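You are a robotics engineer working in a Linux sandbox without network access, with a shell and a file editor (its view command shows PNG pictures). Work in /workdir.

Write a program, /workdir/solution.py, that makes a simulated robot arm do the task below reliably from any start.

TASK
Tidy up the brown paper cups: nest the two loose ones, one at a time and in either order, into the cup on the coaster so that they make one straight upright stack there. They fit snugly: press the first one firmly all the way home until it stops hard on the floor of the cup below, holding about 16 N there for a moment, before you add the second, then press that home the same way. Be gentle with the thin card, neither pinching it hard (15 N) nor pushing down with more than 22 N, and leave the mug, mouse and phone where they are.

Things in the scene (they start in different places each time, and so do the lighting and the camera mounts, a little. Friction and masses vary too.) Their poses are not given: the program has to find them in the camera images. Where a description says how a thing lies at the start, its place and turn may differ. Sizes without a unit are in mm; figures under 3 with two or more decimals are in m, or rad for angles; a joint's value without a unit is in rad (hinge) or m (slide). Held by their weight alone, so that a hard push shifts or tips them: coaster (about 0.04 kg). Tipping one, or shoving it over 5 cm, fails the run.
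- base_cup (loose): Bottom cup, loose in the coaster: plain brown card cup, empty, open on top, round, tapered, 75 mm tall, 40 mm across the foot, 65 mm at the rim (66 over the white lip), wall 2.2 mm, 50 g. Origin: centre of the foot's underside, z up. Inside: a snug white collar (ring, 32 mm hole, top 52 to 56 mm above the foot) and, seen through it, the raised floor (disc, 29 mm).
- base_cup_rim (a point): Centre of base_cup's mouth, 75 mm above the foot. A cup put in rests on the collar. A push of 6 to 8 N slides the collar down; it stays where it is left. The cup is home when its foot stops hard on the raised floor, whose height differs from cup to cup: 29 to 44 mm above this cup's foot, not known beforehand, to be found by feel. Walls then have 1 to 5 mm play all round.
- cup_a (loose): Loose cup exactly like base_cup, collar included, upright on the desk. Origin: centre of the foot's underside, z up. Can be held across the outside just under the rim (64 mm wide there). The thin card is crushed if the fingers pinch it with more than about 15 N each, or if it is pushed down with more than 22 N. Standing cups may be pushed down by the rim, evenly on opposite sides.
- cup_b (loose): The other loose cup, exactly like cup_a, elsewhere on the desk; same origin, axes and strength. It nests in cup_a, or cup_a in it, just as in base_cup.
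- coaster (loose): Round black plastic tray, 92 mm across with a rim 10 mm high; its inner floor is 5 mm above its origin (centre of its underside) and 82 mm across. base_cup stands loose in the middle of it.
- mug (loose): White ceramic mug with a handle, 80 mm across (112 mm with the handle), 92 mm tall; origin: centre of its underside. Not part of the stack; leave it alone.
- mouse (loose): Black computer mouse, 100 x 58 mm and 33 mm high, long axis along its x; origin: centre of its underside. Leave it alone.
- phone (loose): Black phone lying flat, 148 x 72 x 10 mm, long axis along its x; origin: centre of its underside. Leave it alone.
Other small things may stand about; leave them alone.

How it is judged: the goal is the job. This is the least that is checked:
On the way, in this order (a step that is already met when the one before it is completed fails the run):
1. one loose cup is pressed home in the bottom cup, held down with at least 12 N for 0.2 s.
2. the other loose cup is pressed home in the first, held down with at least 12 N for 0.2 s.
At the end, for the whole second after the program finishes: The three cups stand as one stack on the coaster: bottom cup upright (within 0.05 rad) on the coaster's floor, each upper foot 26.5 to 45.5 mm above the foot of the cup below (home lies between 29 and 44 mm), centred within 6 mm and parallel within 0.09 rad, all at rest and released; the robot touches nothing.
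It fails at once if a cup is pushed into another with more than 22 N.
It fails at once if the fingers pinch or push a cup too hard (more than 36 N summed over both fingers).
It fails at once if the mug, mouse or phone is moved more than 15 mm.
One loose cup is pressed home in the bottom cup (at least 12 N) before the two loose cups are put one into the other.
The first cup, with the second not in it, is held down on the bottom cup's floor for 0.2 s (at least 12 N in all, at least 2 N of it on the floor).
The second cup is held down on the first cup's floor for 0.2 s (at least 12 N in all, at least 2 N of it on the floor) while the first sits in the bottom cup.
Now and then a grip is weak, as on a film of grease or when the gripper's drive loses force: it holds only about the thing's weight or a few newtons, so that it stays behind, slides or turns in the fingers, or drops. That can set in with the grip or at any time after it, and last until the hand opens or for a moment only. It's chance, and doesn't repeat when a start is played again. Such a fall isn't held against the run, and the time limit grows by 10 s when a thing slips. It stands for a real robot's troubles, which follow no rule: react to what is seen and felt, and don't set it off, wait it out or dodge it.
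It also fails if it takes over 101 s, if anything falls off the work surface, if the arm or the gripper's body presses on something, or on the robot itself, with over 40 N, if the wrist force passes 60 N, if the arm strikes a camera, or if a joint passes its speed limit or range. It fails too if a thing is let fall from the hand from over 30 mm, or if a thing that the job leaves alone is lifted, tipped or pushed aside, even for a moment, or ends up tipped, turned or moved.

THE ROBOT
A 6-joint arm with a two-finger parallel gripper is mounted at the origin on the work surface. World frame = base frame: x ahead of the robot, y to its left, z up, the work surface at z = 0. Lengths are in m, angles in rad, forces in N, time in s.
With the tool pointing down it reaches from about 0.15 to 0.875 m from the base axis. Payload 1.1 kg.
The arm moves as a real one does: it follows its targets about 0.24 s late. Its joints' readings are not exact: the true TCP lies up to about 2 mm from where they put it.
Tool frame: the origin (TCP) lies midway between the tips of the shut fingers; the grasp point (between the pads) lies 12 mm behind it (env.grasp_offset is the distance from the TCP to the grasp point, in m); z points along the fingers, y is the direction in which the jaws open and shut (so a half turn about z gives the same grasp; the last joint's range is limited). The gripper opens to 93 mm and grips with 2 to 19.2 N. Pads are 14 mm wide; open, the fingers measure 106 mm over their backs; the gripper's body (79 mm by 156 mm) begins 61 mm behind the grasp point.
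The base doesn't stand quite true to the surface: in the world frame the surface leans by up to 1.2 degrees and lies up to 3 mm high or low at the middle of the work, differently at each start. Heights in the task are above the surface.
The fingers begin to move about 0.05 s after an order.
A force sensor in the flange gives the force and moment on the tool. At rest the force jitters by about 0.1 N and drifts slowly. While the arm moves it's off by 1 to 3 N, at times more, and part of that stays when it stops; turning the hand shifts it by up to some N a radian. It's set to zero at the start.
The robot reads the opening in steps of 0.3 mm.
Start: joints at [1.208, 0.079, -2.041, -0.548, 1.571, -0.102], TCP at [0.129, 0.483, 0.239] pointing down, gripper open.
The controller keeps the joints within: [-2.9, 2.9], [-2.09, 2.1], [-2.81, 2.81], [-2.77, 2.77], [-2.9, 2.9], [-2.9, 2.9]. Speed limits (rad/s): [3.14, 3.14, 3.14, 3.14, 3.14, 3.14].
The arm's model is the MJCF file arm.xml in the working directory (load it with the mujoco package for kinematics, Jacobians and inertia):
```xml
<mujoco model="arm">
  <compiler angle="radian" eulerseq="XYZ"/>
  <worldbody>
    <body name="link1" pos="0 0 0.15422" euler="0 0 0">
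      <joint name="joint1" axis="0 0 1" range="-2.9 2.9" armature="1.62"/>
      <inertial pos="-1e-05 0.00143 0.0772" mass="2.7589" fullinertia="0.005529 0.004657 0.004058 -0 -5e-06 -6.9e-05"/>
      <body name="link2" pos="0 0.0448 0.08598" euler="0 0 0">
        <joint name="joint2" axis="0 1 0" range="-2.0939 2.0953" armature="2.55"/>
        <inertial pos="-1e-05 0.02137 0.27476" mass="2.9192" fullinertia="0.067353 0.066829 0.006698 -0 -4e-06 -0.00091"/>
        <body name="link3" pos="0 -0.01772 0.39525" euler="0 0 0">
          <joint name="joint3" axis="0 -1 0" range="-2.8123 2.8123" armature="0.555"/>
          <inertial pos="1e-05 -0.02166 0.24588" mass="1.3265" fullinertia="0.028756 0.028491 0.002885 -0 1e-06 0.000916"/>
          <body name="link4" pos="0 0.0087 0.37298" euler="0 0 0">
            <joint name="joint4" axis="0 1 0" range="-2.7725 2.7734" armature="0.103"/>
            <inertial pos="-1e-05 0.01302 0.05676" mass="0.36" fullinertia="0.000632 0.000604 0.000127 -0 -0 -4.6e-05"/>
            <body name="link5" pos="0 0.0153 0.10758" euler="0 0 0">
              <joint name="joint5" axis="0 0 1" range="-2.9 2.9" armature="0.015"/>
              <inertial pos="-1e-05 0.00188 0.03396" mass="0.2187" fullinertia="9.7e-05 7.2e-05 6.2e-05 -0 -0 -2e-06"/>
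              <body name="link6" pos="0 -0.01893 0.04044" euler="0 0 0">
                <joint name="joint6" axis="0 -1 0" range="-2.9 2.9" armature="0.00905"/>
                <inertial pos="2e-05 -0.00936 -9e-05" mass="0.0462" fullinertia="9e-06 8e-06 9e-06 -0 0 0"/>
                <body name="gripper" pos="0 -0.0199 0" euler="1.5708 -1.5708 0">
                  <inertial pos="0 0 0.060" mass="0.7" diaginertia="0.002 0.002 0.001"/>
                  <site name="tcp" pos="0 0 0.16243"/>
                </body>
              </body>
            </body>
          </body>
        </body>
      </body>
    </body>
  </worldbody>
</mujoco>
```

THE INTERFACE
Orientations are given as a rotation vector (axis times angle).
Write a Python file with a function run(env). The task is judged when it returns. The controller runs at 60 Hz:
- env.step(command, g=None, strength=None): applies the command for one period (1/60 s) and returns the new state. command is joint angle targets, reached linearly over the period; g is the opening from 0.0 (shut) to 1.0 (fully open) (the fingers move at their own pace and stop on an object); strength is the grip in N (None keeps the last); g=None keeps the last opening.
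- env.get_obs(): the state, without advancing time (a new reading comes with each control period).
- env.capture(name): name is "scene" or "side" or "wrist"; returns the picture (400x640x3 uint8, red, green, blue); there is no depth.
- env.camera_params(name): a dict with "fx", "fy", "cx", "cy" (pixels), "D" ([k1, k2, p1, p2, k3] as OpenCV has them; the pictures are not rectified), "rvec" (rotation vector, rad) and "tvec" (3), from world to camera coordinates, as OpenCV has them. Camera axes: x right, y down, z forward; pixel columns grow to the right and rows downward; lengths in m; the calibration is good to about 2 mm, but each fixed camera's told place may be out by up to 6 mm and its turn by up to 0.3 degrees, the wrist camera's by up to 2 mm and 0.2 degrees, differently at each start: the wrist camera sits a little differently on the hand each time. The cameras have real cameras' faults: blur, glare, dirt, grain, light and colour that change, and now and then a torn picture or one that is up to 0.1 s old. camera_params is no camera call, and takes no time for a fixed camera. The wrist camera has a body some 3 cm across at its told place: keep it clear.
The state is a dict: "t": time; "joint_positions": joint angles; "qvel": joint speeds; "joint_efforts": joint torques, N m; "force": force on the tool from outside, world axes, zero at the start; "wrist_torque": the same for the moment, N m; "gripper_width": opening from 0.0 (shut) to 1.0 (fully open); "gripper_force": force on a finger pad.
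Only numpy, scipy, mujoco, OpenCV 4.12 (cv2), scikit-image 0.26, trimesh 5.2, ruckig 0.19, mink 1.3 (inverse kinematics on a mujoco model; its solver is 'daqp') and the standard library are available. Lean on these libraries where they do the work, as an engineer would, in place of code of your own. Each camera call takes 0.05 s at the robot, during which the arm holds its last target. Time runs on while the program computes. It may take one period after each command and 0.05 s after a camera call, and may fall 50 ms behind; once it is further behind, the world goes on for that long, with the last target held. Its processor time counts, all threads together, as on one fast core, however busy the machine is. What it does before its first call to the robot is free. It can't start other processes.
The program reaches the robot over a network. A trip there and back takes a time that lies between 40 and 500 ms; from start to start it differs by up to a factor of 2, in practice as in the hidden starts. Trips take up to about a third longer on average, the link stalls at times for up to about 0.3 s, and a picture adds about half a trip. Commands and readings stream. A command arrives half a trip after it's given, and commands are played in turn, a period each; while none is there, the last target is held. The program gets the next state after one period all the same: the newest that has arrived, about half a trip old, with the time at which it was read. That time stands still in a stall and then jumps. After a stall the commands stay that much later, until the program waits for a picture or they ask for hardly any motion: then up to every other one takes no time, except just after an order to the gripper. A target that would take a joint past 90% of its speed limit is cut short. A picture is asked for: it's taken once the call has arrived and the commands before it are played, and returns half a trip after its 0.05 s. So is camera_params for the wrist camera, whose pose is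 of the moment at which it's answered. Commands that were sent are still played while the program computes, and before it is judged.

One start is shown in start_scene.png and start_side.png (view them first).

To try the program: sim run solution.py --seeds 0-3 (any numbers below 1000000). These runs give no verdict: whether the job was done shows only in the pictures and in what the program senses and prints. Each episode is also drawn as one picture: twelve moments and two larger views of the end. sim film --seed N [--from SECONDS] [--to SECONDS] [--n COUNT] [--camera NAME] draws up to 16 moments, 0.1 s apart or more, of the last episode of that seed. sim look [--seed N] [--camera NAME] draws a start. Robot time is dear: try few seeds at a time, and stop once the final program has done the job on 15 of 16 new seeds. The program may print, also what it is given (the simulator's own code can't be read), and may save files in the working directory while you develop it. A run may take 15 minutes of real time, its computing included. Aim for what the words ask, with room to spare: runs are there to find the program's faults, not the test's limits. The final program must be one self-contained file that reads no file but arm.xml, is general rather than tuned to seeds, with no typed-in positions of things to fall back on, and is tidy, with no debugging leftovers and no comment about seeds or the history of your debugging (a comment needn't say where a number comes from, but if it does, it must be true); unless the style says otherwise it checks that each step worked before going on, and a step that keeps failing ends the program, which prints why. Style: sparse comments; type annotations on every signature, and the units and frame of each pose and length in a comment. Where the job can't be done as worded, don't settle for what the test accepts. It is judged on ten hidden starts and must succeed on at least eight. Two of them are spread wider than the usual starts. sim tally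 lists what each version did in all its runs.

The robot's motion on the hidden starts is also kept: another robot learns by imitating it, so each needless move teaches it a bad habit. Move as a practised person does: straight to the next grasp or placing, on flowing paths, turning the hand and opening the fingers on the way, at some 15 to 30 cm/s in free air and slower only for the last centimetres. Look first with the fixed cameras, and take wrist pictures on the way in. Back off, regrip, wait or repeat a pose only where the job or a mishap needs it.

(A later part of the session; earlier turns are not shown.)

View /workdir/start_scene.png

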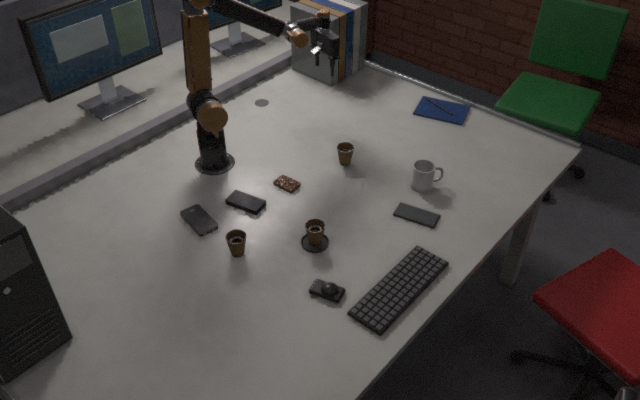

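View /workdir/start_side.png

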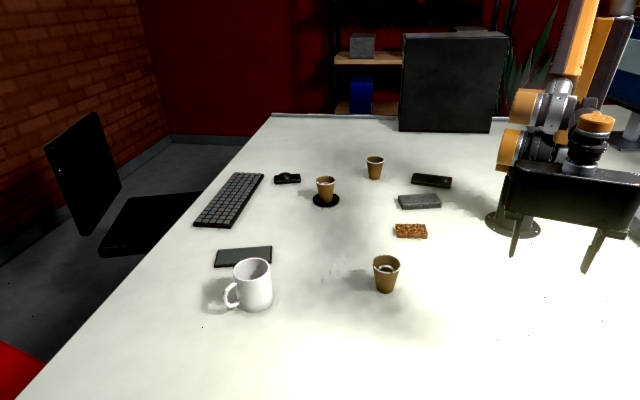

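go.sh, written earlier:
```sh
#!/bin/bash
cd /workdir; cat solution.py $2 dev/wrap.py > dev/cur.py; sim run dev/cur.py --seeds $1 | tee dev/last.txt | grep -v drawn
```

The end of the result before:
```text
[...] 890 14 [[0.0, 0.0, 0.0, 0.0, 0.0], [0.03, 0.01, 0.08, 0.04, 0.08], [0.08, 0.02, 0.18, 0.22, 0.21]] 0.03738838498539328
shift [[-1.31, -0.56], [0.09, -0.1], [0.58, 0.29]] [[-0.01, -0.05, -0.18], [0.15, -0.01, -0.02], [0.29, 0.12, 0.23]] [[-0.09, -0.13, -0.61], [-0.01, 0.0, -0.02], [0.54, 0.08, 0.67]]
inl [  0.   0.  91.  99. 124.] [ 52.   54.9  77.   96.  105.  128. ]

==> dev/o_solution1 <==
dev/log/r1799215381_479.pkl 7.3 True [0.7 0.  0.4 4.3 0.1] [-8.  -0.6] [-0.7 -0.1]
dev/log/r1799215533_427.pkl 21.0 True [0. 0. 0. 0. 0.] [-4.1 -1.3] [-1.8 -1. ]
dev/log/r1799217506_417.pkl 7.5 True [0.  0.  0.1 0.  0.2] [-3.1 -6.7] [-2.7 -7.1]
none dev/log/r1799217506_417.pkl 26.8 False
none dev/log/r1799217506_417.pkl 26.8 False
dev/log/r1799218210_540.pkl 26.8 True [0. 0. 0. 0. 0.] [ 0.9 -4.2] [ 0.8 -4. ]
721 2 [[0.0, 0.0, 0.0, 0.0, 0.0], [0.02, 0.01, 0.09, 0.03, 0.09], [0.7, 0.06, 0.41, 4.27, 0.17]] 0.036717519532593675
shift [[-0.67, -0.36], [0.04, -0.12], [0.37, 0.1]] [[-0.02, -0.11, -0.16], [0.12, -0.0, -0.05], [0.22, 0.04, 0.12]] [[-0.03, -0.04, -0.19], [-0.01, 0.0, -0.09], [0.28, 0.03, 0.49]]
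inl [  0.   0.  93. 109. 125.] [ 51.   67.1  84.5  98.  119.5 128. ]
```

```bash
cd /workdir && cp dev/v6.py solution.py && wc -l solution.py && cat solution.py | sed -n 1,430p
```

```bash
cd /workdir && sed -n 431,900p solution.py; cat dev/go.sh
```

```text
850 solution.py
"""Nest two loose paper cups into the cup on the coaster, pressing each one home.

Units: m, rad, N, s. Points and directions are in the world (base) frame unless
marked "tool frame". A hand pose is [x, y, z, yaw, lean_x, lean_y]: the TCP, the
heading of the tool's x axis, and a world rotation vector that leans the hand
away from pointing straight down.
"""
from __future__ import annotations

from collections import deque
from dataclasses import dataclass
from typing import Any, Callable, Sequence

import cv2
import mink
import mujoco
import numpy as np
from ruckig import ControlInterface, InputParameter, OutputParameter, Result, Ruckig
from scipy.optimize import least_squares
from scipy.spatial.transform import Rotation

Array = np.ndarray
UP = np.array([0.0, 0.0, 1.0])
DT = 1 / 60

# Cup, in m; heights are along its axis from the foot.
CUP_HEIGHT, FOOT_RADIUS, RIM_RADIUS = 0.075, 0.020, 0.0325
COLLAR_HEIGHT = 0.055
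COLLAR_TO_RIM = CUP_HEIGHT - COLLAR_HEIGHT
COLLAR_RADII = (0.0153, 0.0219)  # inner and outer edge, as the wrist camera sees them
HOME_RANGE = (0.022, 0.049)  # collar to collar in a nested pair, measuring error included
COASTER_FLOOR = 0.005
SEARCH_REACH = 0.022  # how far from where the fixed cameras put it a collar is sought
TAPER = float(np.arctan((RIM_RADIUS - FOOT_RADIUS) / CUP_HEIGHT))  # rad; also the slope of a lying cup's axis
LYING_HEIGHT = 0.026  # of a lying cup's middle above the desk
LYING_GRIP_DEPTH = 0.006  # of the grasp point under a lying cup's rim
LEAN_BIAS = 0.042  # rad, towards the camera: what the collar fit reads for an upright cup in the hand
MAX_OFFSET, MAX_LEAN = 0.004, 0.07  # m and rad, of a nested cup that counts as straight
MAX_FOOT_OFFSET = 0.0022  # from the lower cup's axis, for a press that stays clear of the wall

# Finger openings, in m.
FULL_OPENING, CLEAR_OPENING, RIM_OPENING, SHUT_OPENING = 0.093, 0.084, 0.056, 0.046
MIN_HELD_OPENING = 0.055

# Centres and half sizes (m, tool frame) of the open fingers, their bases, the body and the camera.
HAND_BOXES = np.array([
    [[0.0, 0.0, -0.022], [0.008, 0.052, 0.022]],
    [[0.0, 0.0, -0.058], [0.015, 0.070, 0.015]],
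    [[0.0, 0.0, -0.118], [0.040, 0.078, 0.045]],
    [[0.067, 0.0, -0.143], [0.020, 0.020, 0.020]],
])

# Forces, in N.
GRIP_FORCE, PRESS_FORCE, TOUCH_FORCE = 11.0, 16.0, 3.5
RUB_FORCE = 10.0  # more than a collar alone needs
JOINT_STIFFNESS = np.array([1800.0, 1830.0, 1415.0, 400.0, 400.0, 400.0])  # N m/rad
BOW_COUPLING = 0.21  # share of the load taken off the push, as cancelling the arm's bowing adds to it

# Speeds in m/s, heights in m.
FREE_SPEED, NEAR_SPEED, FEEL_SPEED = 0.28, 0.15, 0.012
HOVER_HEIGHT = 0.065  # fingertips above a collar
CARRY_CLEARANCE = 0.033  # carried foot above the stack's rim

HOLD_TIME = 0.45  # s
MIN_MATCH, SURE_MATCH = 0.55, 0.65  # of a cup's outline
MIN_EDGES, SURE_EDGES = 64, 100  # of 128 points on a collar's edges
ATTEMPTS = 4


class Mishap(Exception):
    """A step did not work; the cup may be tried again."""


class Askew(Mishap):
    """The cup is in the stack, but not straight and centred."""


class Wedged(Mishap):
    """The cup below came up with the held one."""


class Failure(Exception):
    """The job cannot go on."""


# ---------------------------------------------------------------- geometry

def unit(v: Array) -> Array:
    return v / np.linalg.norm(v, axis=-1, keepdims=True)


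def grid(*axes: Sequence[float]) -> Array:
    return np.stack(np.meshgrid(*axes, indexing="ij"), -1).reshape(-1, len(axes))


def span(reach: float, step: float) -> Array:
    return np.arange(-reach, reach + step / 2, step)


def bearing(v: Array) -> float:
    return float(np.arctan2(v[1], v[0]))


def heading(yaw: float) -> Array:
    return np.array([np.cos(yaw), np.sin(yaw), 0.0])


def gap(a: Array, b: Array) -> float:
    """Horizontal distance (m)."""
    return float(np.linalg.norm(a[:2] - b[:2]))


def leaning(lean: Array) -> Array:
    return Rotation.from_rotvec([lean[0], lean[1], 0.0]).as_matrix()


def hand_pose(tcp: Array, yaw: float, lean: Sequence[float] = (0.0, 0.0)) -> Array:
    return np.r_[tcp, yaw, lean]


def hand_axes(pose: Array) -> Array:
    """The tool's axes as columns."""
    x = heading(pose[3])
    return leaning(pose[4:]) @ np.column_stack([x, np.cross(-UP, x), -UP])


def pitched(tcp: Array, yaw: float, pitch: float) -> Array:
    """A hand pose with the fingers swung by `pitch` (rad) from straight down towards the heading."""
    return hand_pose(tcp, yaw, pitch * np.cross(heading(yaw), UP)[:2])


def at_height(pose: Array, z: float) -> Array:
    """The same pose or point at height `z` (m)."""
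    return np.r_[pose[:2], z, pose[3:]]


def rounded_path(poses: Sequence[Array], radius: float) -> tuple[Array, Array]:
    """Hand poses along a polyline with corners cut by `radius` (m), and their arc lengths (m)."""
    metric = np.array([1.0, 1.0, 1.0, 0.15, 0.3, 0.3])  # m per m, m per rad
    s = np.linspace(0, 1, 24)[:, None]
    path = [poses[0]]
    for before, corner, after in zip(poses, poses[1:], poses[2:]):
        enter, leave = (
            corner + (end - corner) * min(0.5, radius / (np.linalg.norm((end - corner) * metric) + 1e-9))
            for end in (before, after))
        path.extend((1 - s) ** 2 * enter + 2 * s * (1 - s) * corner + s ** 2 * leave)
    path = np.array([*path, poses[-1]])
    return path, np.r_[0, np.cumsum(np.linalg.norm(np.diff(path, axis=0) * metric, axis=1))]


# ---------------------------------------------------------------- vision

@dataclass
class View:
    """A rectified RGB picture; `axes` (columns) and `eye` (m) are the camera's pose."""
    image: Array
    matrix: Array
    axes: Array
    eye: Array

    @staticmethod
    def rectify(image: Array, params: dict[str, Any]) -> View:
        matrix = np.array([[params["fx"], 0, params["cx"]], [0, params["fy"], params["cy"]], [0, 0, 1]])
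        return View(cv2.undistort(image, matrix, np.asarray(params["D"])), matrix, *camera_pose(params))

    def sample(self, layer: Array, points: Array) -> Array:
        """Values of a picture layer where the points (n x m x 3, m) appear."""
        rays = (points - self.eye) @ self.axes @ self.matrix.T
        pixels = (rays[..., :2] / rays[..., 2:]).astype(np.float32)
        return cv2.remap(layer, pixels, None, cv2.INTER_LINEAR, borderMode=cv2.BORDER_REPLICATE)


@dataclass
class Collar:
    """Centre of a collar's top face (m) and the direction of the cup's axis."""
    centre: Array
    axis: Array


@dataclass
class Sighting:
    """The middle (m) of a cup's axis, that axis from foot to mouth, and the match (up to 1)."""
    middle: Array
    axis: Array
    score: float

    @staticmethod
    def nested_in(seat: Array) -> Sighting:
        """A cup somewhere between resting on the collar `seat` (m) and home."""
        return Sighting(seat + (CUP_HEIGHT / 2 - 0.012) * UP, UP, 1.0)

    @property
    def collar(self) -> Array:
        return self.middle + (COLLAR_HEIGHT - CUP_HEIGHT / 2) * self.axis

    @property
    def upright(self) -> bool:
        return bool(self.axis[2] > 0.9)


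def camera_pose(params: dict[str, Any]) -> tuple[Array, Array]:
    """A camera's axes (columns) and place (m)."""
    axes = Rotation.from_rotvec(params["rvec"]).as_matrix().T
    return axes, -axes @ params["tvec"]


def tint(view: View, window: int = 100) -> Array:
    """Log of red/blue and of red/green, relative to the desk in a `window` (pixels) round about."""
    logs = np.log(cv2.GaussianBlur(view.image.astype(np.float32), (0, 0), 0.7) + 10)
    ratios = logs[..., :1] - logs[..., ::-1]
    small = cv2.resize(ratios, None, fx=0.25, fy=0.25, interpolation=cv2.INTER_AREA)
    desk = cv2.medianBlur(np.clip(small * 60 + 100, 0, 255).astype(np.uint8), window // 4 | 1)
    desk = cv2.resize((desk.astype(np.float32) - 100) / 60, ratios.shape[1::-1])
    return np.ascontiguousarray((ratios - desk)[..., :2])


def outline_pattern() -> tuple[Array, Array]:
    """Points (right, away, along the axis; m from a cup's middle) round its outline, and which are inside."""
    inside, outside = [], []
    arc, margins = (-0.9, -0.3, 0.3, 0.9), (0.007, 0.014)
    for h in np.linspace(0.006, 0.066, 6):
        r = FOOT_RADIUS + h * np.tan(TAPER)
        inside += [(r * np.sin(a), -r * np.cos(a), h) for a in arc]
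        outside += [(side * (r + m), 0, h) for side in (-1, 1) for m in margins]
    for a in arc:
        inside.append((0.03 * np.sin(a), 0.03 * np.cos(a), 0.069))
        for m in margins:
            outside.append(((RIM_RADIUS + m) * np.sin(a), (RIM_RADIUS + m) * np.cos(a), CUP_HEIGHT + m / 2))
            outside.append(((FOOT_RADIUS + m) * np.sin(a), -(FOOT_RADIUS + m) * np.cos(a), -m / 2))
    points = np.array(inside + outside) - CUP_HEIGHT / 2 * UP
    return points, np.arange(len(points)) < len(inside)


OUTLINE, INSIDE = outline_pattern()


def facing(view: View, middles: Array, axes: Array, pattern: Array) -> Array:
    """A pattern placed at each cup's middle (m) and turned about its axis to face the camera."""
    sight = middles - view.eye
    along = np.sum(sight * axes, 1, keepdims=True)
    away = unit(sight - along * axes) * np.where(along < 0, 1, -1)
    return middles[:, None] + pattern @ np.stack([np.cross(away, axes), away, axes], 1)


def outline_scores(views: Sequence[View], tints: Sequence[Array], middles: Array, axes: Array) -> Array:
    """How well (up to 1) a brown cup explains the pictures, for each axis (rows) and middle (m)."""
    template = (INSIDE - INSIDE.mean()) / INSIDE.std() / len(INSIDE)
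    scores = []
    for axis in axes:
        match, hue = [], []
        for view, layer in zip(views, tints):
            seen = view.sample(layer, facing(view, middles, np.broadcast_to(axis, middles.shape), OUTLINE))
            warmth = np.sqrt(np.clip(seen[..., 0], 0, 0.8) + 0.02)
            match.append(warmth @ template / np.hypot(warmth.std(1), 0.06))
            colour = seen[:, INSIDE].mean(1)
            hue.append(colour[:, 1] / np.maximum(colour[:, 0], 0.05))
        not_yellow = np.clip(np.mean(hue, 0) / 0.3, 0, 1)
        scores.append(np.mean(match, 0) * not_yellow)
    return np.array(scores)


def best_outline(views: Sequence[View], tints: Sequence[Array], middles: Array, axes: Array) -> Sighting:
    """The weighted mean of the best matches among candidate middles (m) and axes."""
    scores = outline_scores(views, tints, middles, axes)
    weights = np.exp((scores - scores.max()) / 0.01)
    return Sighting(np.average(middles, 0, weights.sum(0)), unit(weights.sum(1) @ axes), float(scores.max()))


def lying_axes(yaws: Array) -> Array:
    return np.array([np.cos(TAPER) * heading(yaw) + np.sin(TAPER) * UP for yaw in yaws])


def find_cups(views: Sequence[View], lying: bool = False) -> list[Sighting]:
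    """The upright (or the lying) cups within reach, the best match first."""
    tints = [tint(view) for view in views]
    axes = lying_axes(np.arange(12) * np.pi / 6) if lying else UP[None]
    middles = grid(np.arange(0.05, 0.85, 0.008), span(0.8, 0.008), [LYING_HEIGHT if lying else CUP_HEIGHT / 2])
    plausible = np.abs(np.linalg.norm(middles, axis=1) - 0.52) < 0.33
    for view, layer in zip(views, tints):
        plausible &= view.sample(layer, middles[:, None] - 0.007 * UP)[:, 0, 0] > 0.04
    middles = middles[plausible]
    if not len(middles):
        return []
    scores = outline_scores(views, tints, middles, axes).max(0)
    nearby = grid(span(0.009, 0.003), span(0.009, 0.003), span(0.012, 0.004))
    found = []
    while len(middles) and len(found) < 6:
        best = middles[scores.argmax()]
        found.append(best_outline(views, tints, best + nearby, axes))
        others = np.linalg.norm(middles - best, axis=1) > 0.06
        middles, scores = middles[others], scores[others]
    return sorted((cup for cup in found if cup.score > MIN_MATCH), key=lambda cup: -cup.score)


def coaster_score(views: Sequence[View], cup: Sighting) -> float:
    """How much darker (log ratio) the ground is close round an upright cup than further out."""
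    angles = np.linspace(-1.7, 1.7, 12)
    arc = np.c_[np.sin(angles), -np.cos(angles), np.zeros(12)]
    foot = cup.middle - CUP_HEIGHT / 2 * UP
    contrast = []
    for view in views:
        near, far = (view.sample(view.image, facing(view, foot[None], UP[None], np.vstack([arc * r for r in radii])))
                     for radii in ((0.028, 0.032, 0.036, 0.040, 0.044), (0.060, 0.068)))
        contrast.append(np.log((np.median(far.max(-1)) + 10) / (np.percentile(near.max(-1), 15) + 10)))
    return float(np.mean(contrast))


def circle(count: int) -> Array:
    angles = np.linspace(0, 2 * np.pi, count, endpoint=False)
    return np.c_[np.cos(angles), np.sin(angles), np.zeros(count)]


def collar_edges(view: View, blue: Array, centre: Array, lean: Array, reach: float) -> tuple[Array, Array]:
    """Sight rays to the collar's edges, sought within `reach` (m), and each edge's radius (m)."""
    spokes, axis = circle(64) @ leaning(lean).T, leaning(lean)[:, 2]
    offsets = np.linspace(-reach, reach, 31)
    rays, radii = [], []
    for radius, sign in zip(COLLAR_RADII, (1, -1)):
        profile = view.sample(blue, centre + spokes[:, None] * (radius + offsets)[:, None])
        slope = sign * (profile[:, 4:] - profile[:, :-4])
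        peak, place = slope.max(1), slope.argmax(1)
        weights = np.clip(slope - 0.6 * peak[:, None], 0, None) + 1e-9
        edge = radius + weights @ offsets[2:-2] / weights.sum(1)
        clear = (place > 0) & (place < slope.shape[1] - 1) & (peak > 0.03 * profile.mean(1) + 0.3)
        sight = centre + spokes * edge[:, None] - view.eye
        at_mouth = spokes * radius + sight * (COLLAR_TO_RIM / (sight @ axis))[:, None] - COLLAR_TO_RIM * axis
        clear &= np.linalg.norm(at_mouth, axis=1) < RIM_RADIUS - 0.006  # not behind or beside the lip
        rays.append(sight[clear])
        radii.append(np.full(clear.sum(), radius))
    return np.vstack(rays), np.concatenate(radii)


def refine_collar(view: View, blue: Array, centre: Array, lean: Array, free_lean: bool) -> tuple[int, Array]:
    """How many edge points agree with the fitted collar, and its centre (m) and lean (rad) in one vector."""
    def misfit(x: Array, rays: Array, radii: Array, stiffness: float) -> Array:
        axis = leaning(x[3:])[:, 2]
        hits = view.eye + rays * ((x[:3] - view.eye) @ axis / (rays @ axis))[:, None]
        return np.r_[np.linalg.norm(hits - x[:3], axis=1) - radii, stiffness * (x[3:] - lean)]

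    # A circle also fits a mirrored pose, so the lean is freed only gradually (stiffness in m per rad).
    x = np.r_[centre, lean]
    for edge_reach, stiffness in ((0.003, 1.0), (0.002, 0.005), (0.002, 0.001), (0.0015, 0.001)):
        edges = collar_edges(view, blue, x[:3], x[3:], edge_reach)
        if len(edges[1]) < 50:
            return 0, x
        fit = least_squares(misfit, x, args=(*edges, stiffness if free_lean else 1.0), loss="soft_l1",
                            f_scale=0.0002, x_scale=[0.001] * 3 + [0.03] * 2, max_nfev=20)
        x = fit.x
    return int(np.sum(np.abs(fit.fun[:-2]) < 0.0006)) if np.linalg.norm(x[3:]) < 0.35 else 0, x


def find_collar(view: View, guess: Array, reach: float, in_hand: bool = False) -> Collar | None:
    """Fit the white collar within `reach` (m) of `guess` (m); its lean is measured only between the fingers."""
    blue = cv2.GaussianBlur(view.image[..., 2].astype(np.float32), (0, 0), 1.0)
    logs = np.log(blue + 8)
    centres = guess + grid(span(reach, 0.002), span(reach, 0.002), span(0.018, 0.006))
    inner, outer = COLLAR_RADII
    hole, ring, wall = (view.sample(logs, centres[:, None] + r * circle(20))
                        for r in (inner - 0.0025, (inner + outer) / 2, outer + 0.0025))
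    contrast = np.clip(ring - np.maximum(hole, wall), -0.2, 0.4).mean(1)
    if contrast.max() < 0.12:
        return None
    to_camera = np.cross(UP, view.axes[:, 0])
    fits = []
    for tip in (0.0, -0.12, -0.24) if in_hand else (0.0,):  # rad; tipped away, the lip passes for the collar
        start = centres[contrast.argmax()] + COLLAR_TO_RIM * tip * to_camera
        fits.append(refine_collar(view, blue, start, tip * np.cross(UP, to_camera)[:2], in_hand))
        if fits[-1][0] >= SURE_EDGES:
            break
    agreeing, x = max(fits, key=lambda fit: fit[0])
    if agreeing < MIN_EDGES:
        return None
    return Collar(x[:3], unit(leaning(x[3:])[:, 2] - in_hand * LEAN_BIAS * to_camera))


# ---------------------------------------------------------------- arm

class Arm:
    """Streams hand poses to the robot; `pose` is the last one commanded."""

    def __init__(self, env: Any) -> None:
        self.env = env
        self.model = mujoco.MjModel.from_xml_path("arm.xml")
        self.data = mujoco.MjData(self.model)
        self.ik = mink.Configuration(self.model)
        self.task = mink.FrameTask("tcp", "site", position_cost=1.0, orientation_cost=0.3)
        self.state = env.get_obs()
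        self.ik.update(self.state["joint_positions"])
        tcp, axes = self.hand()
        self.pose = hand_pose(tcp, bearing(axes[:, 0]))
        self.opening = CLEAR_OPENING
        self.lens = env.camera_params("wrist")
        camera_axes, eye = camera_pose(self.lens)
        self.mount = axes.T @ camera_axes, axes.T @ (eye - tcp)  # camera axes and place (m), tool frame

    def hand(self) -> tuple[Array, Array]:
        """The TCP (m) and tool axes as last measured."""
        self.data.qpos[:] = self.state["joint_positions"]
        mujoco.mj_kinematics(self.model, self.data)
        return self.data.site_xpos[0].copy(), self.data.site_xmat[0].reshape(3, 3).copy()

    def width(self) -> float:
        """The measured opening (m)."""
        return self.state["gripper_width"] * FULL_OPENING

    def holding(self) -> bool:
        return self.width() > MIN_HELD_OPENING

    def give(self) -> tuple[Array, float]:
        """How far the joints (rad) and the TCP's height (m) yield per newton of upward force."""
        jacobian = np.zeros((3, 6))
        mujoco.mj_jacSite(self.model, self.ik.data, jacobian, None, 0)
        joints = jacobian[2] / JOINT_STIFFNESS
        return joints, float(jacobian[2] @ joints)

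    def send(self, pose: Array, load: float = 0.0) -> None:
        """Command one period, cancelling the sideways bowing that an upward `load` (N) causes."""
        joints, height = self.give()
        self.task.set_target(mink.SE3.from_rotation_and_translation(
            mink.SO3.from_matrix(hand_axes(pose)), pose[:3] + load * height * UP))
        for _ in range(2):
            self.ik.integrate_inplace(mink.solve_ik(self.ik, [self.task], 1.0, "daqp", 1e-6), 1.0)
        self.pose = pose
        self.state = self.env.step(self.ik.q - load * joints, self.opening / FULL_OPENING, GRIP_FORCE)

    def move(self, *poses: Array, speed: float = FREE_SPEED, radius: float = 0.04,
             while_true: Callable[[], bool] = lambda: True) -> bool:
        """Flow through the poses; brake and return False if the condition stops holding."""
        path, lengths = rounded_path([self.pose, *poses], radius)
        planner, goal, out = Ruckig(1, DT), InputParameter(1), OutputParameter(1)
```

```text
        goal.current_position, goal.target_position = [0.0], [lengths[-1]]
        goal.max_velocity, goal.max_acceleration, goal.max_jerk = [speed], [0.8], [6.0]
        going, result = True, Result.Working
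        while result == Result.Working:
            if going and not while_true():
                going, goal.control_interface = False, ControlInterface.Velocity
            result = planner.update(goal, out)
            out.pass_to_input(goal)
            self.send(np.array([np.interp(out.new_position[0], lengths, column) for column in path.T]))
        return going

    def wait(self, done: Callable[[], bool], limit: float = 1.2) -> bool:
        """Hold the pose until the condition is met, for at most `limit` (s)."""
        for _ in range(round(limit / DT)):
            if done():
                return True
            self.send(self.pose)
        return done()

    def arrive(self, within: float) -> None:
        """Let the lagging arm come within a distance (m) of its target."""
        if not self.wait(lambda: np.linalg.norm(self.hand()[0] - self.pose[:3]) < within, 2.0):
            raise Mishap("the hand is blocked")

    def wrist_view(self) -> View:
        view = View.rectify(self.env.capture("wrist"), self.lens)
        self.state = self.env.get_obs()
        tcp, axes = self.hand()
        view.axes, view.eye = axes @ self.mount[0], tcp + axes @ self.mount[1]
        return view

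    def fixed_views(self) -> list[View]:
        return [View.rectify(self.env.capture(name), self.env.camera_params(name)) for name in ("scene", "side")]


# ---------------------------------------------------------------- steps

def look(arm: Arm, guess: Array, reach: float = SEARCH_REACH, in_hand: bool = False) -> Collar | None:
    """The collar near `guess` (m) in the wrist camera, retaking spoilt pictures."""
    for widen in (1.0, 1.3, 1.6):
        collar = find_collar(arm.wrist_view(), guess, reach * widen, in_hand)
        if collar is not None:
            return collar
    return None


def survey(arm: Arm) -> tuple[Array, list[Sighting], list[View]]:
    """The collar (m) of the cup on the coaster, the two loose cups, and the pictures they were found in."""
    for cameras in (2, 2, 1):  # the scene camera alone, should a cup be hidden from the side
        views = arm.fixed_views()
        cups = find_cups(views[:cameras])[:3]
        darkness = [coaster_score(views, cup) for cup in cups]
        if len(cups) == 3 and max(darkness) > np.median(darkness) + 0.15:
            return cups.pop(int(np.argmax(darkness))).collar + COASTER_FLOOR * UP, cups, views
    raise Failure("cannot see three cups with one of them on the coaster")


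def clearance(pose: Array, cups: Sequence[Array]) -> float:
    """Room (m) between the open hand at a pose and the upright cups with the given collars (m)."""
    rims = np.array([cup + (COLLAR_TO_RIM - drop) * UP + RIM_RADIUS * circle(16)
                     for cup in cups for drop in (0.0, 0.02, 0.04)]).reshape(-1, 3)
    points = (rims - pose[:3]) @ hand_axes(pose)
    return min(np.linalg.norm(np.maximum(np.abs(points - centre) - half, 0), axis=1).min(initial=1.0)
               for centre, half in HAND_BOXES)


def grasp_yaw(arm: Arm, cup: Array, neighbours: Sequence[Array]) -> float:
    """The yaw (rad) at a cup's collar (m) that turns the wrist least and keeps off neighbouring cups."""
    def cost(yaw: float) -> float:
        return 100 * max(0.025 - clearance(hand_pose(cup, yaw), neighbours), 0) + abs(yaw - untwisted)

    untwisted = bearing(cup) + arm.pose[3] - bearing(arm.pose)
    return min(bearing(cup) + span(1.6, 0.05), key=cost)


def hover(arm: Arm, collar: Array, yaw: float, leave_height: float) -> None:
    """Rise to `leave_height` (m) if lower, and go on to where the camera looks down on a collar (m)."""
    above = hand_pose(collar + HOVER_HEIGHT * UP, yaw)
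    rise = [at_height(arm.pose, leave_height)] if arm.pose[2] < leave_height - 0.002 else []
    arm.move(*rise, above, radius=0.03)
    arm.arrive(0.004)


def pinch(arm: Arm) -> None:
    """Shut the fingers once the hand has arrived, and check the grip."""
    arm.arrive(0.004)
    arm.opening = SHUT_OPENING
    arm.wait(lambda: arm.state["gripper_force"] > GRIP_FORCE / 2)
    if not (arm.holding() and arm.state["gripper_force"] > GRIP_FORCE / 2):
        raise Mishap("no firm grip on the cup")


def grasp(arm: Arm, cup: Array, seat: Array, others: Sequence[Array]) -> Array:
    """Grip the upright cup whose collar is near `cup` (m), fingertips level with that collar; return it."""
    neighbours = [*others] if gap(cup, seat) < RIM_RADIUS else [seat, *others]
    yaw = grasp_yaw(arm, cup, neighbours)
    hover(arm, cup, yaw, seat[2] + HOVER_HEIGHT)
    collar = look(arm, cup)
    if collar is None:
        raise Mishap("no upright cup under the hand")
    target = hand_pose(collar.centre, yaw)
    arm.move(at_height(target, target[2] + COLLAR_TO_RIM + 0.015), target, speed=NEAR_SPEED)
    pinch(arm)
    return collar.centre


def upright_pose(arm: Arm, held: Collar, collar: Array) -> Array:
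    """The hand pose that sets the held cup upright with its collar at `collar` (m)."""
    turn = np.cross(held.axis, UP)[:2]
    return hand_pose(collar - leaning(turn) @ (held.centre - arm.hand()[0]), arm.pose[3], arm.pose[4:] + turn)


def carry(arm: Arm, seat: Array, sunk: float) -> tuple[Array, Array]:
    """Bring the held cup over the collar near `seat` (m), which has been pushed down by `sunk` (m).

    Returns `seat` as now seen and the hand pose that stands the cup upright on that collar.
    """
    yaw = arm.pose[3] + bearing(seat) - bearing(arm.pose)
    height = seat[2] + COLLAR_TO_RIM + CARRY_CLEARANCE + COLLAR_HEIGHT
    short = seat - 0.015 * heading(yaw)  # so that the held cup does not hide the collar
    if not arm.move(at_height(arm.pose, height), at_height(hand_pose(short, yaw), height),
                    radius=0.05, while_true=arm.holding):
        raise Mishap("the cup slipped out of the fingers")
    for widen, further_back in ((1.0, 0.0), (1.3, 0.0), (1.6, 0.012), (1.6, 0.0)):
        if further_back:
            arm.move(hand_pose(arm.pose[:3] - further_back * heading(yaw), yaw))
        arm.arrive(0.002)
        view = arm.wrist_view()
        if not arm.holding():
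            raise Mishap("the cup slipped out of the fingers")
        below = find_collar(view, seat - sunk * UP, SEARCH_REACH * widen)
        held = find_collar(view, arm.hand()[0] - 0.006 * UP, 0.012 * widen, in_hand=True)
        if below is not None and held is not None:
            standing = upright_pose(arm, held, below.centre + COLLAR_HEIGHT * UP)
            return at_height(below.centre, seat[2]) if sunk else below.centre, standing
    if sunk and held is not None:
        raise Wedged("the cups are wedged together")
    raise Failure("cannot line the held cup up with the stack")


def push_step(arm: Arm, push: float, load: float) -> None:
    """One period of pushing down with `push` (N) while bracing for `load` (N).

    The target only ever leads the measured height by what the arm yields under
    that force, so late readings slow the push but cannot make it harder.
    """
    target = arm.hand()[0][2] - (push - BOW_COUPLING * load) * arm.give()[1]
    step = np.clip(0.4 * (target - arm.pose[2]), -FEEL_SPEED * DT, FEEL_SPEED * DT)
    arm.send(at_height(arm.pose, arm.pose[2] + step), load)


def touch_down(arm: Arm, height: float, zero: float) -> float | None:
    """Creep down to a contact expected near the TCP `height` (m); None if there is none.

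    Takes the force sensor's vertical reading (N) in free air and returns a fresher one.
    """
    readings, free_readings = deque([zero] * 4, maxlen=4), deque([zero], maxlen=25)
    deadline = arm.state["t"] + 6.0
    while arm.hand()[0][2] > height - 0.008 and arm.state["t"] < deadline:
        readings.append(arm.state["force"][2])
        if np.mean(readings) - np.median(free_readings) > TOUCH_FORCE:
            return float(np.median(free_readings))
        if arm.hand()[0][2] > height + 0.003 and abs(readings[-1] - zero) < 2.5:
            free_readings.append(readings[-1])
        push_step(arm, PRESS_FORCE + 0.5, TOUCH_FORCE)
    return None


def press(arm: Arm, zero: float, seat: Array) -> bool:
    """From first contact, push down to a hard stop and hold PRESS_FORCE there.

    `zero` (N) is the sensor's reading in free air, `seat` (m) the lower cup's collar.
    Returns False if there is no hard stop: the cup slides in the fingers or drags on a wall.
    """
    above_lower_rim = seat[2] + COLLAR_TO_RIM + 0.003 + RIM_RADIUS * np.linalg.norm(arm.pose[4:])
    readings = deque([arm.state["force"][2]], maxlen=5)
    push, load, held_for = PRESS_FORCE + 0.5, TOUCH_FORCE, 0.0
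    z, now = arm.hand()[0][2], arm.state["t"]
    rest_z, rest_time, loaded_z, easy_z = z, now, z, z
    while held_for < HOLD_TIME:
        elapsed, now, z = min(arm.state["t"] - now, 3 * DT), arm.state["t"], arm.hand()[0][2]
        if elapsed > 0:
            readings.append(arm.state["force"][2])
        force = np.mean(readings) - zero
        if force > TOUCH_FORCE:
            loaded_z = z
        if force < RUB_FORCE:
            easy_z = z
        if z < rest_z - 0.0003:
            rest_z, rest_time = z, now
        at_rest = now - rest_time
        slipping, dragging = z < loaded_z - 0.005, z < easy_z - 0.002
        if z < above_lower_rim or slipping or dragging or at_rest > 5.0:
            return False
        if at_rest > 0.8:
            push = np.clip(push + elapsed * (PRESS_FORCE - force), PRESS_FORCE - 3, PRESS_FORCE + 6)
        held_for = held_for + elapsed if abs(force - PRESS_FORCE) < 1.2 and at_rest > 0.3 else 0.0
        load += 0.2 * (np.clip(force, load if at_rest > 0.2 else 0.0, PRESS_FORCE) - load)
        push_step(arm, push, load)
    return True


def unload(arm: Arm) -> None:
    """Ease the target back up to just above where the hand really is."""
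    start, end = arm.pose[2], max(arm.hand()[0][2] + 0.0008, arm.pose[2])
    load = min((end - start) / arm.give()[1], PRESS_FORCE)
    for share in np.linspace(0, 1, 12):
        arm.send(at_height(arm.pose, start + share * (end - start)), (1 - share) * load)


def release(arm: Arm) -> None:
    """Take the load off the arm, then open the fingers, unless they are open already."""
    if arm.opening == CLEAR_OPENING:
        return
    unload(arm)
    arm.wait(lambda: False, 0.2)  # the arm lags, the fingers do not
    arm.opening = CLEAR_OPENING
    if not arm.wait(lambda: arm.width() > CLEAR_OPENING - 0.01, 2.0):
        raise Failure("the fingers do not open")


def check_home(collar: Collar | None, seat: Array) -> Array:
    """The collar (m) of a released cup, provided it sits straight and deep over the collar `seat` (m)."""
    if collar is None or not HOME_RANGE[0] < collar.centre[2] - seat[2] < HOME_RANGE[1]:
        raise Askew("the cup is not down at its home")
    if gap(collar.centre, seat) > MAX_OFFSET or np.linalg.norm(collar.axis[:2]) > MAX_LEAN:
        raise Askew("the cup is not straight in the stack")
    return collar.centre


def lower_into_stack(arm: Arm, standing: Array, short_by: float, sunk: float) -> None:
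    """Line the held cup up above the stack's rim and lower it to `short_by` (m) above the pose `standing`."""
    above_rim = at_height(standing, standing[2] + sunk + COLLAR_TO_RIM + 0.012)
    arm.move(above_rim, at_height(standing, standing[2] + short_by), speed=NEAR_SPEED, radius=0.02)
    arm.arrive(0.004)


def set_on_collar(arm: Arm, seat: Array, standing: Array, sunk: float) -> tuple[float, float] | None:
    """Stand the held cup on the collar `seat` (m), again if it has turned in the fingers on the way down.

    Returns the sensor's zero (N) and the held collar's height over the TCP (m); None if the grip gave way.
    """
    zero = arm.state["force"][2]
    for _ in range(3):
        lower_into_stack(arm, standing, 0.006, sunk)
        zero = touch_down(arm, standing[2], zero) if arm.holding() else None
        held = None if zero is None else look(arm, arm.hand()[0] - 0.003 * UP, 0.012, in_hand=True)
        if held is None or not arm.holding():
            return None
        foot = held.centre - COLLAR_HEIGHT * held.axis
        if gap(foot, seat) < MAX_FOOT_OFFSET and np.linalg.norm(held.axis[:2]) < MAX_LEAN:
            return zero, held.centre[2] - arm.hand()[0][2]
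        print("the cup has shifted in the fingers; setting it down afresh")
        standing = upright_pose(arm, held, at_height(seat, held.centre[2]))
        unload(arm)
    raise Askew("the cup will not stand centred")


def insert(arm: Arm, seat: Array, standing: Array, sunk: float) -> Array | None:
    """Stand the held cup on the collar `seat` (m), press it home and let go.

    Returns its collar (m), or None if it slid or dragged and may not be home.
    """
    contact = set_on_collar(arm, seat, standing, sunk)
    stopped = contact is not None and press(arm, contact[0], seat)
    tcp, _ = arm.hand()
    release(arm)
    collar = look(arm, tcp, 0.012, in_hand=True) if stopped else None
    if collar is None:
        return None
    slide = collar.centre[2] - tcp[2] - contact[1]
    may_have_pressed_lower_rim = slide > 0.004 and tcp[2] < seat[2] + COLLAR_TO_RIM + 0.006
    return None if may_have_pressed_lower_rim else check_home(collar, seat)


def press_by_rim(arm: Arm, seat: Array, max_offset: float) -> Array:
    """Press home, with the fingertips, a cup within `max_offset` of the collar `seat`; return its collar (m)."""
    expected = Sighting.nested_in(seat).collar
    hover(arm, expected, arm.pose[3], expected[2] + HOVER_HEIGHT)
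    collar = look(arm, expected, 0.012)
    if collar is None:
        raise Mishap("the cup is not in the stack")
    if gap(collar.centre, seat) > max_offset:
        raise Askew("the cup stands off centre")
    rim = hand_pose(collar.centre + COLLAR_TO_RIM * UP, arm.pose[3])
    zero = arm.state["force"][2]
    arm.opening = RIM_OPENING
    arm.move(at_height(rim, rim[2] + 0.008), speed=NEAR_SPEED)
    arm.arrive(0.003)
    zero = touch_down(arm, rim[2], zero)
    stopped = zero is not None and press(arm, zero, seat)
    unload(arm)
    hover(arm, expected, arm.pose[3], 0.0)
    arm.opening = CLEAR_OPENING
    if not stopped:
        raise Askew("the cup found no firm stop")
    return check_home(look(arm, expected, 0.012), seat)


def grasp_lying(arm: Arm, cup: Sighting, seat: Array, others: Sequence[Array]) -> float:
    """Grip a lying cup just under its rim; return the hand's pitch (rad) that will hold it upright."""
    def mouth_yaw(axis: Array) -> float:
        twist = (bearing(axis) - bearing(cup.middle) + np.pi) % (2 * np.pi) - np.pi
        return bearing(cup.middle) + float(np.clip(twist, -2.75, 2.5))  # within the last joint's range

    hover(arm, at_height(cup.middle, seat[2]), mouth_yaw(cup.axis), seat[2] + HOVER_HEIGHT)
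    view = arm.wrist_view()
    layer = tint(view, 400)
    for reach, turns in ((0.032, span(np.pi, np.pi / 10)), (0.008, span(0.3, 0.06))):
        nearby = grid(span(reach, reach / 4), span(reach, reach / 4), span(0.006, 0.003))
        cup = best_outline([view], [layer], cup.middle + nearby, lying_axes(bearing(cup.axis) + turns))
    if cup.score < MIN_MATCH:
        raise Mishap("no lying cup under the hand")
    grip_point = cup.middle + (CUP_HEIGHT / 2 - LYING_GRIP_DEPTH) * cup.axis
    for pitch in (-0.5, -0.25, 0.0):
        target = pitched(grip_point, mouth_yaw(cup.axis), pitch)
        target[:3] += arm.env.grasp_offset * hand_axes(target)[:, 2]
        if clearance(target, [seat, *others]) > 0.005:
            arm.move(at_height(target, arm.pose[2]), target, speed=NEAR_SPEED)
            pinch(arm)
            return pitch + np.pi / 2 - TAPER
    raise Failure("the fallen cup lies too close to another to be gripped")


def stand_in_stack(arm: Arm, seat: Array, pitch: float) -> None:
    """Turn a cup that was gripped lying upright on the way, and stand it on the collar `seat` (m)."""
    yaw = bearing(seat) + np.copysign(1.8, arm.pose[3] - bearing(arm.pose))  # keeps the wrist high
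    standing = pitched(seat + (CUP_HEIGHT - LYING_GRIP_DEPTH) * UP, yaw, pitch)
    standing[:3] += arm.env.grasp_offset * hand_axes(standing)[:, 2]
    height = standing[2] + COLLAR_TO_RIM + CARRY_CLEARANCE
    halfway = hand_pose((arm.pose[:3] + standing[:3]) / 2, yaw)
    if not arm.move(*(at_height(pose, height) for pose in (arm.pose, halfway, standing)),
                    speed=0.2, while_true=arm.holding):
        raise Mishap("the cup slipped out of the fingers")
    lower_into_stack(arm, standing, 0.002, 0.0)
    release(arm)


def look_at_stack(arm: Arm, seat: Array) -> Array:
    """The top collar (m) of the stack, whether that is still `seat` (m) or a cup has dropped in."""
    nested = Sighting.nested_in(seat).collar
    hover(arm, nested, arm.pose[3] + bearing(seat) - bearing(arm.pose), nested[2] + HOVER_HEIGHT)
    collar = look(arm, seat) or look(arm, nested)
    if collar is None:
        raise Failure("the stack is no longer standing")
    return collar.centre


def find_again(arm: Arm, known: Sequence[Array], before: Sequence[View]) -> Sighting | None:
    """The cup, upright or lying, that is at none of the `known` places (m)."""
    def is_clutter(cup: Sighting) -> bool:
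        if cup.upright and cup.score > SURE_MATCH:
            return False
        return outline_scores(before, old_tints, cup.middle[None], cup.axis[None]).item() > cup.score - 0.15

    old_tints = [tint(view) for view in before]
    for _ in range(2):
        views = arm.fixed_views()
        strays = [cup for cup in find_cups(views) + find_cups(views, lying=True)
                  if all(gap(cup.middle, place) > 0.055 for place in known) and not is_clutter(cup)]
        if strays:
            return max(strays, key=lambda cup: cup.score)
    return None


def add_cup(arm: Arm, cup: Sighting | None, seat: Array, others: Sequence[Array], before: Sequence[View]) -> Array:
    """Nest a cup in the one with collar `seat`, minding the collars `others`; return its collar (all in m)."""
    sunk = 0.0
    for _ in range(ATTEMPTS):
        try:
            if cup is None or not cup.upright:
                top = look_at_stack(arm, seat)
                if top[2] - seat[2] < HOME_RANGE[0]:
                    if cup is None:
                        raise Mishap("the cup is nowhere to be seen")
                    print("the cup lies on its side; standing it in the stack")
                    seat = at_height(top, seat[2]) if sunk else top
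                    stand_in_stack(arm, seat, grasp_lying(arm, cup, seat, others))
                cup = Sighting.nested_in(seat)
            gripped = grasp(arm, cup.collar, seat, others)
            if gap(gripped, seat) < RIM_RADIUS:
                sunk = max(seat[2] + COLLAR_HEIGHT - gripped[2], sunk)
            seat, standing = carry(arm, seat, sunk)
            collar = insert(arm, seat, standing, sunk)
            if collar is not None:
                return collar
            print("the cup slid or dragged in the grip; trying to press it by the rim")
            return press_by_rim(arm, seat, MAX_FOOT_OFFSET)
        except Wedged as mishap:
            print(f"{mishap}; putting them back to press by the rim")
            lower_into_stack(arm, hand_pose(gripped, arm.pose[3]), 0.001, 0.0)
            release(arm)
            return press_by_rim(arm, seat, FOOT_RADIUS)
        except Askew as mishap:
            print(f"{mishap}; lifting it to centre it afresh")
            release(arm)
            cup = Sighting.nested_in(seat)
        except Mishap as mishap:
            print(f"{mishap}; looking for the cup again")
            release(arm)
            arm.move(at_height(arm.pose, max(arm.pose[2], seat[2] + HOVER_HEIGHT)))
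            cup = find_again(arm, [seat, *others], before)
    raise Failure(f"a cup was not nested in {ATTEMPTS} attempts")


def run(env: Any) -> None:
    arm = Arm(env)
    try:
        top, loose, views = survey(arm)
        first, second = sorted(loose, key=lambda cup: gap(cup.middle, arm.pose))
        top = add_cup(arm, first, top, [second.collar], views)
        top = add_cup(arm, second, top, [], views)
        arm.move(hand_pose(at_height(top, max(arm.pose[2], top[2] + HOVER_HEIGHT)), arm.pose[3]), speed=NEAR_SPEED)
        arm.arrive(0.004)
        collar = look(arm, top, 0.012)
        if collar is None or gap(collar.centre, top) > MAX_OFFSET or abs(collar.centre[2] - top[2]) > 0.006:
            raise Failure("the top cup did not stay where it was pressed")
        print("both cups are pressed home")
    except (Failure, Mishap) as failure:
        print(f"stopped: {failure}")
#!/bin/bash
cd /workdir; cat solution.py $2 dev/wrap.py > dev/cur.py; sim run dev/cur.py --seeds $1 | tee dev/last.txt | grep -v drawn
```

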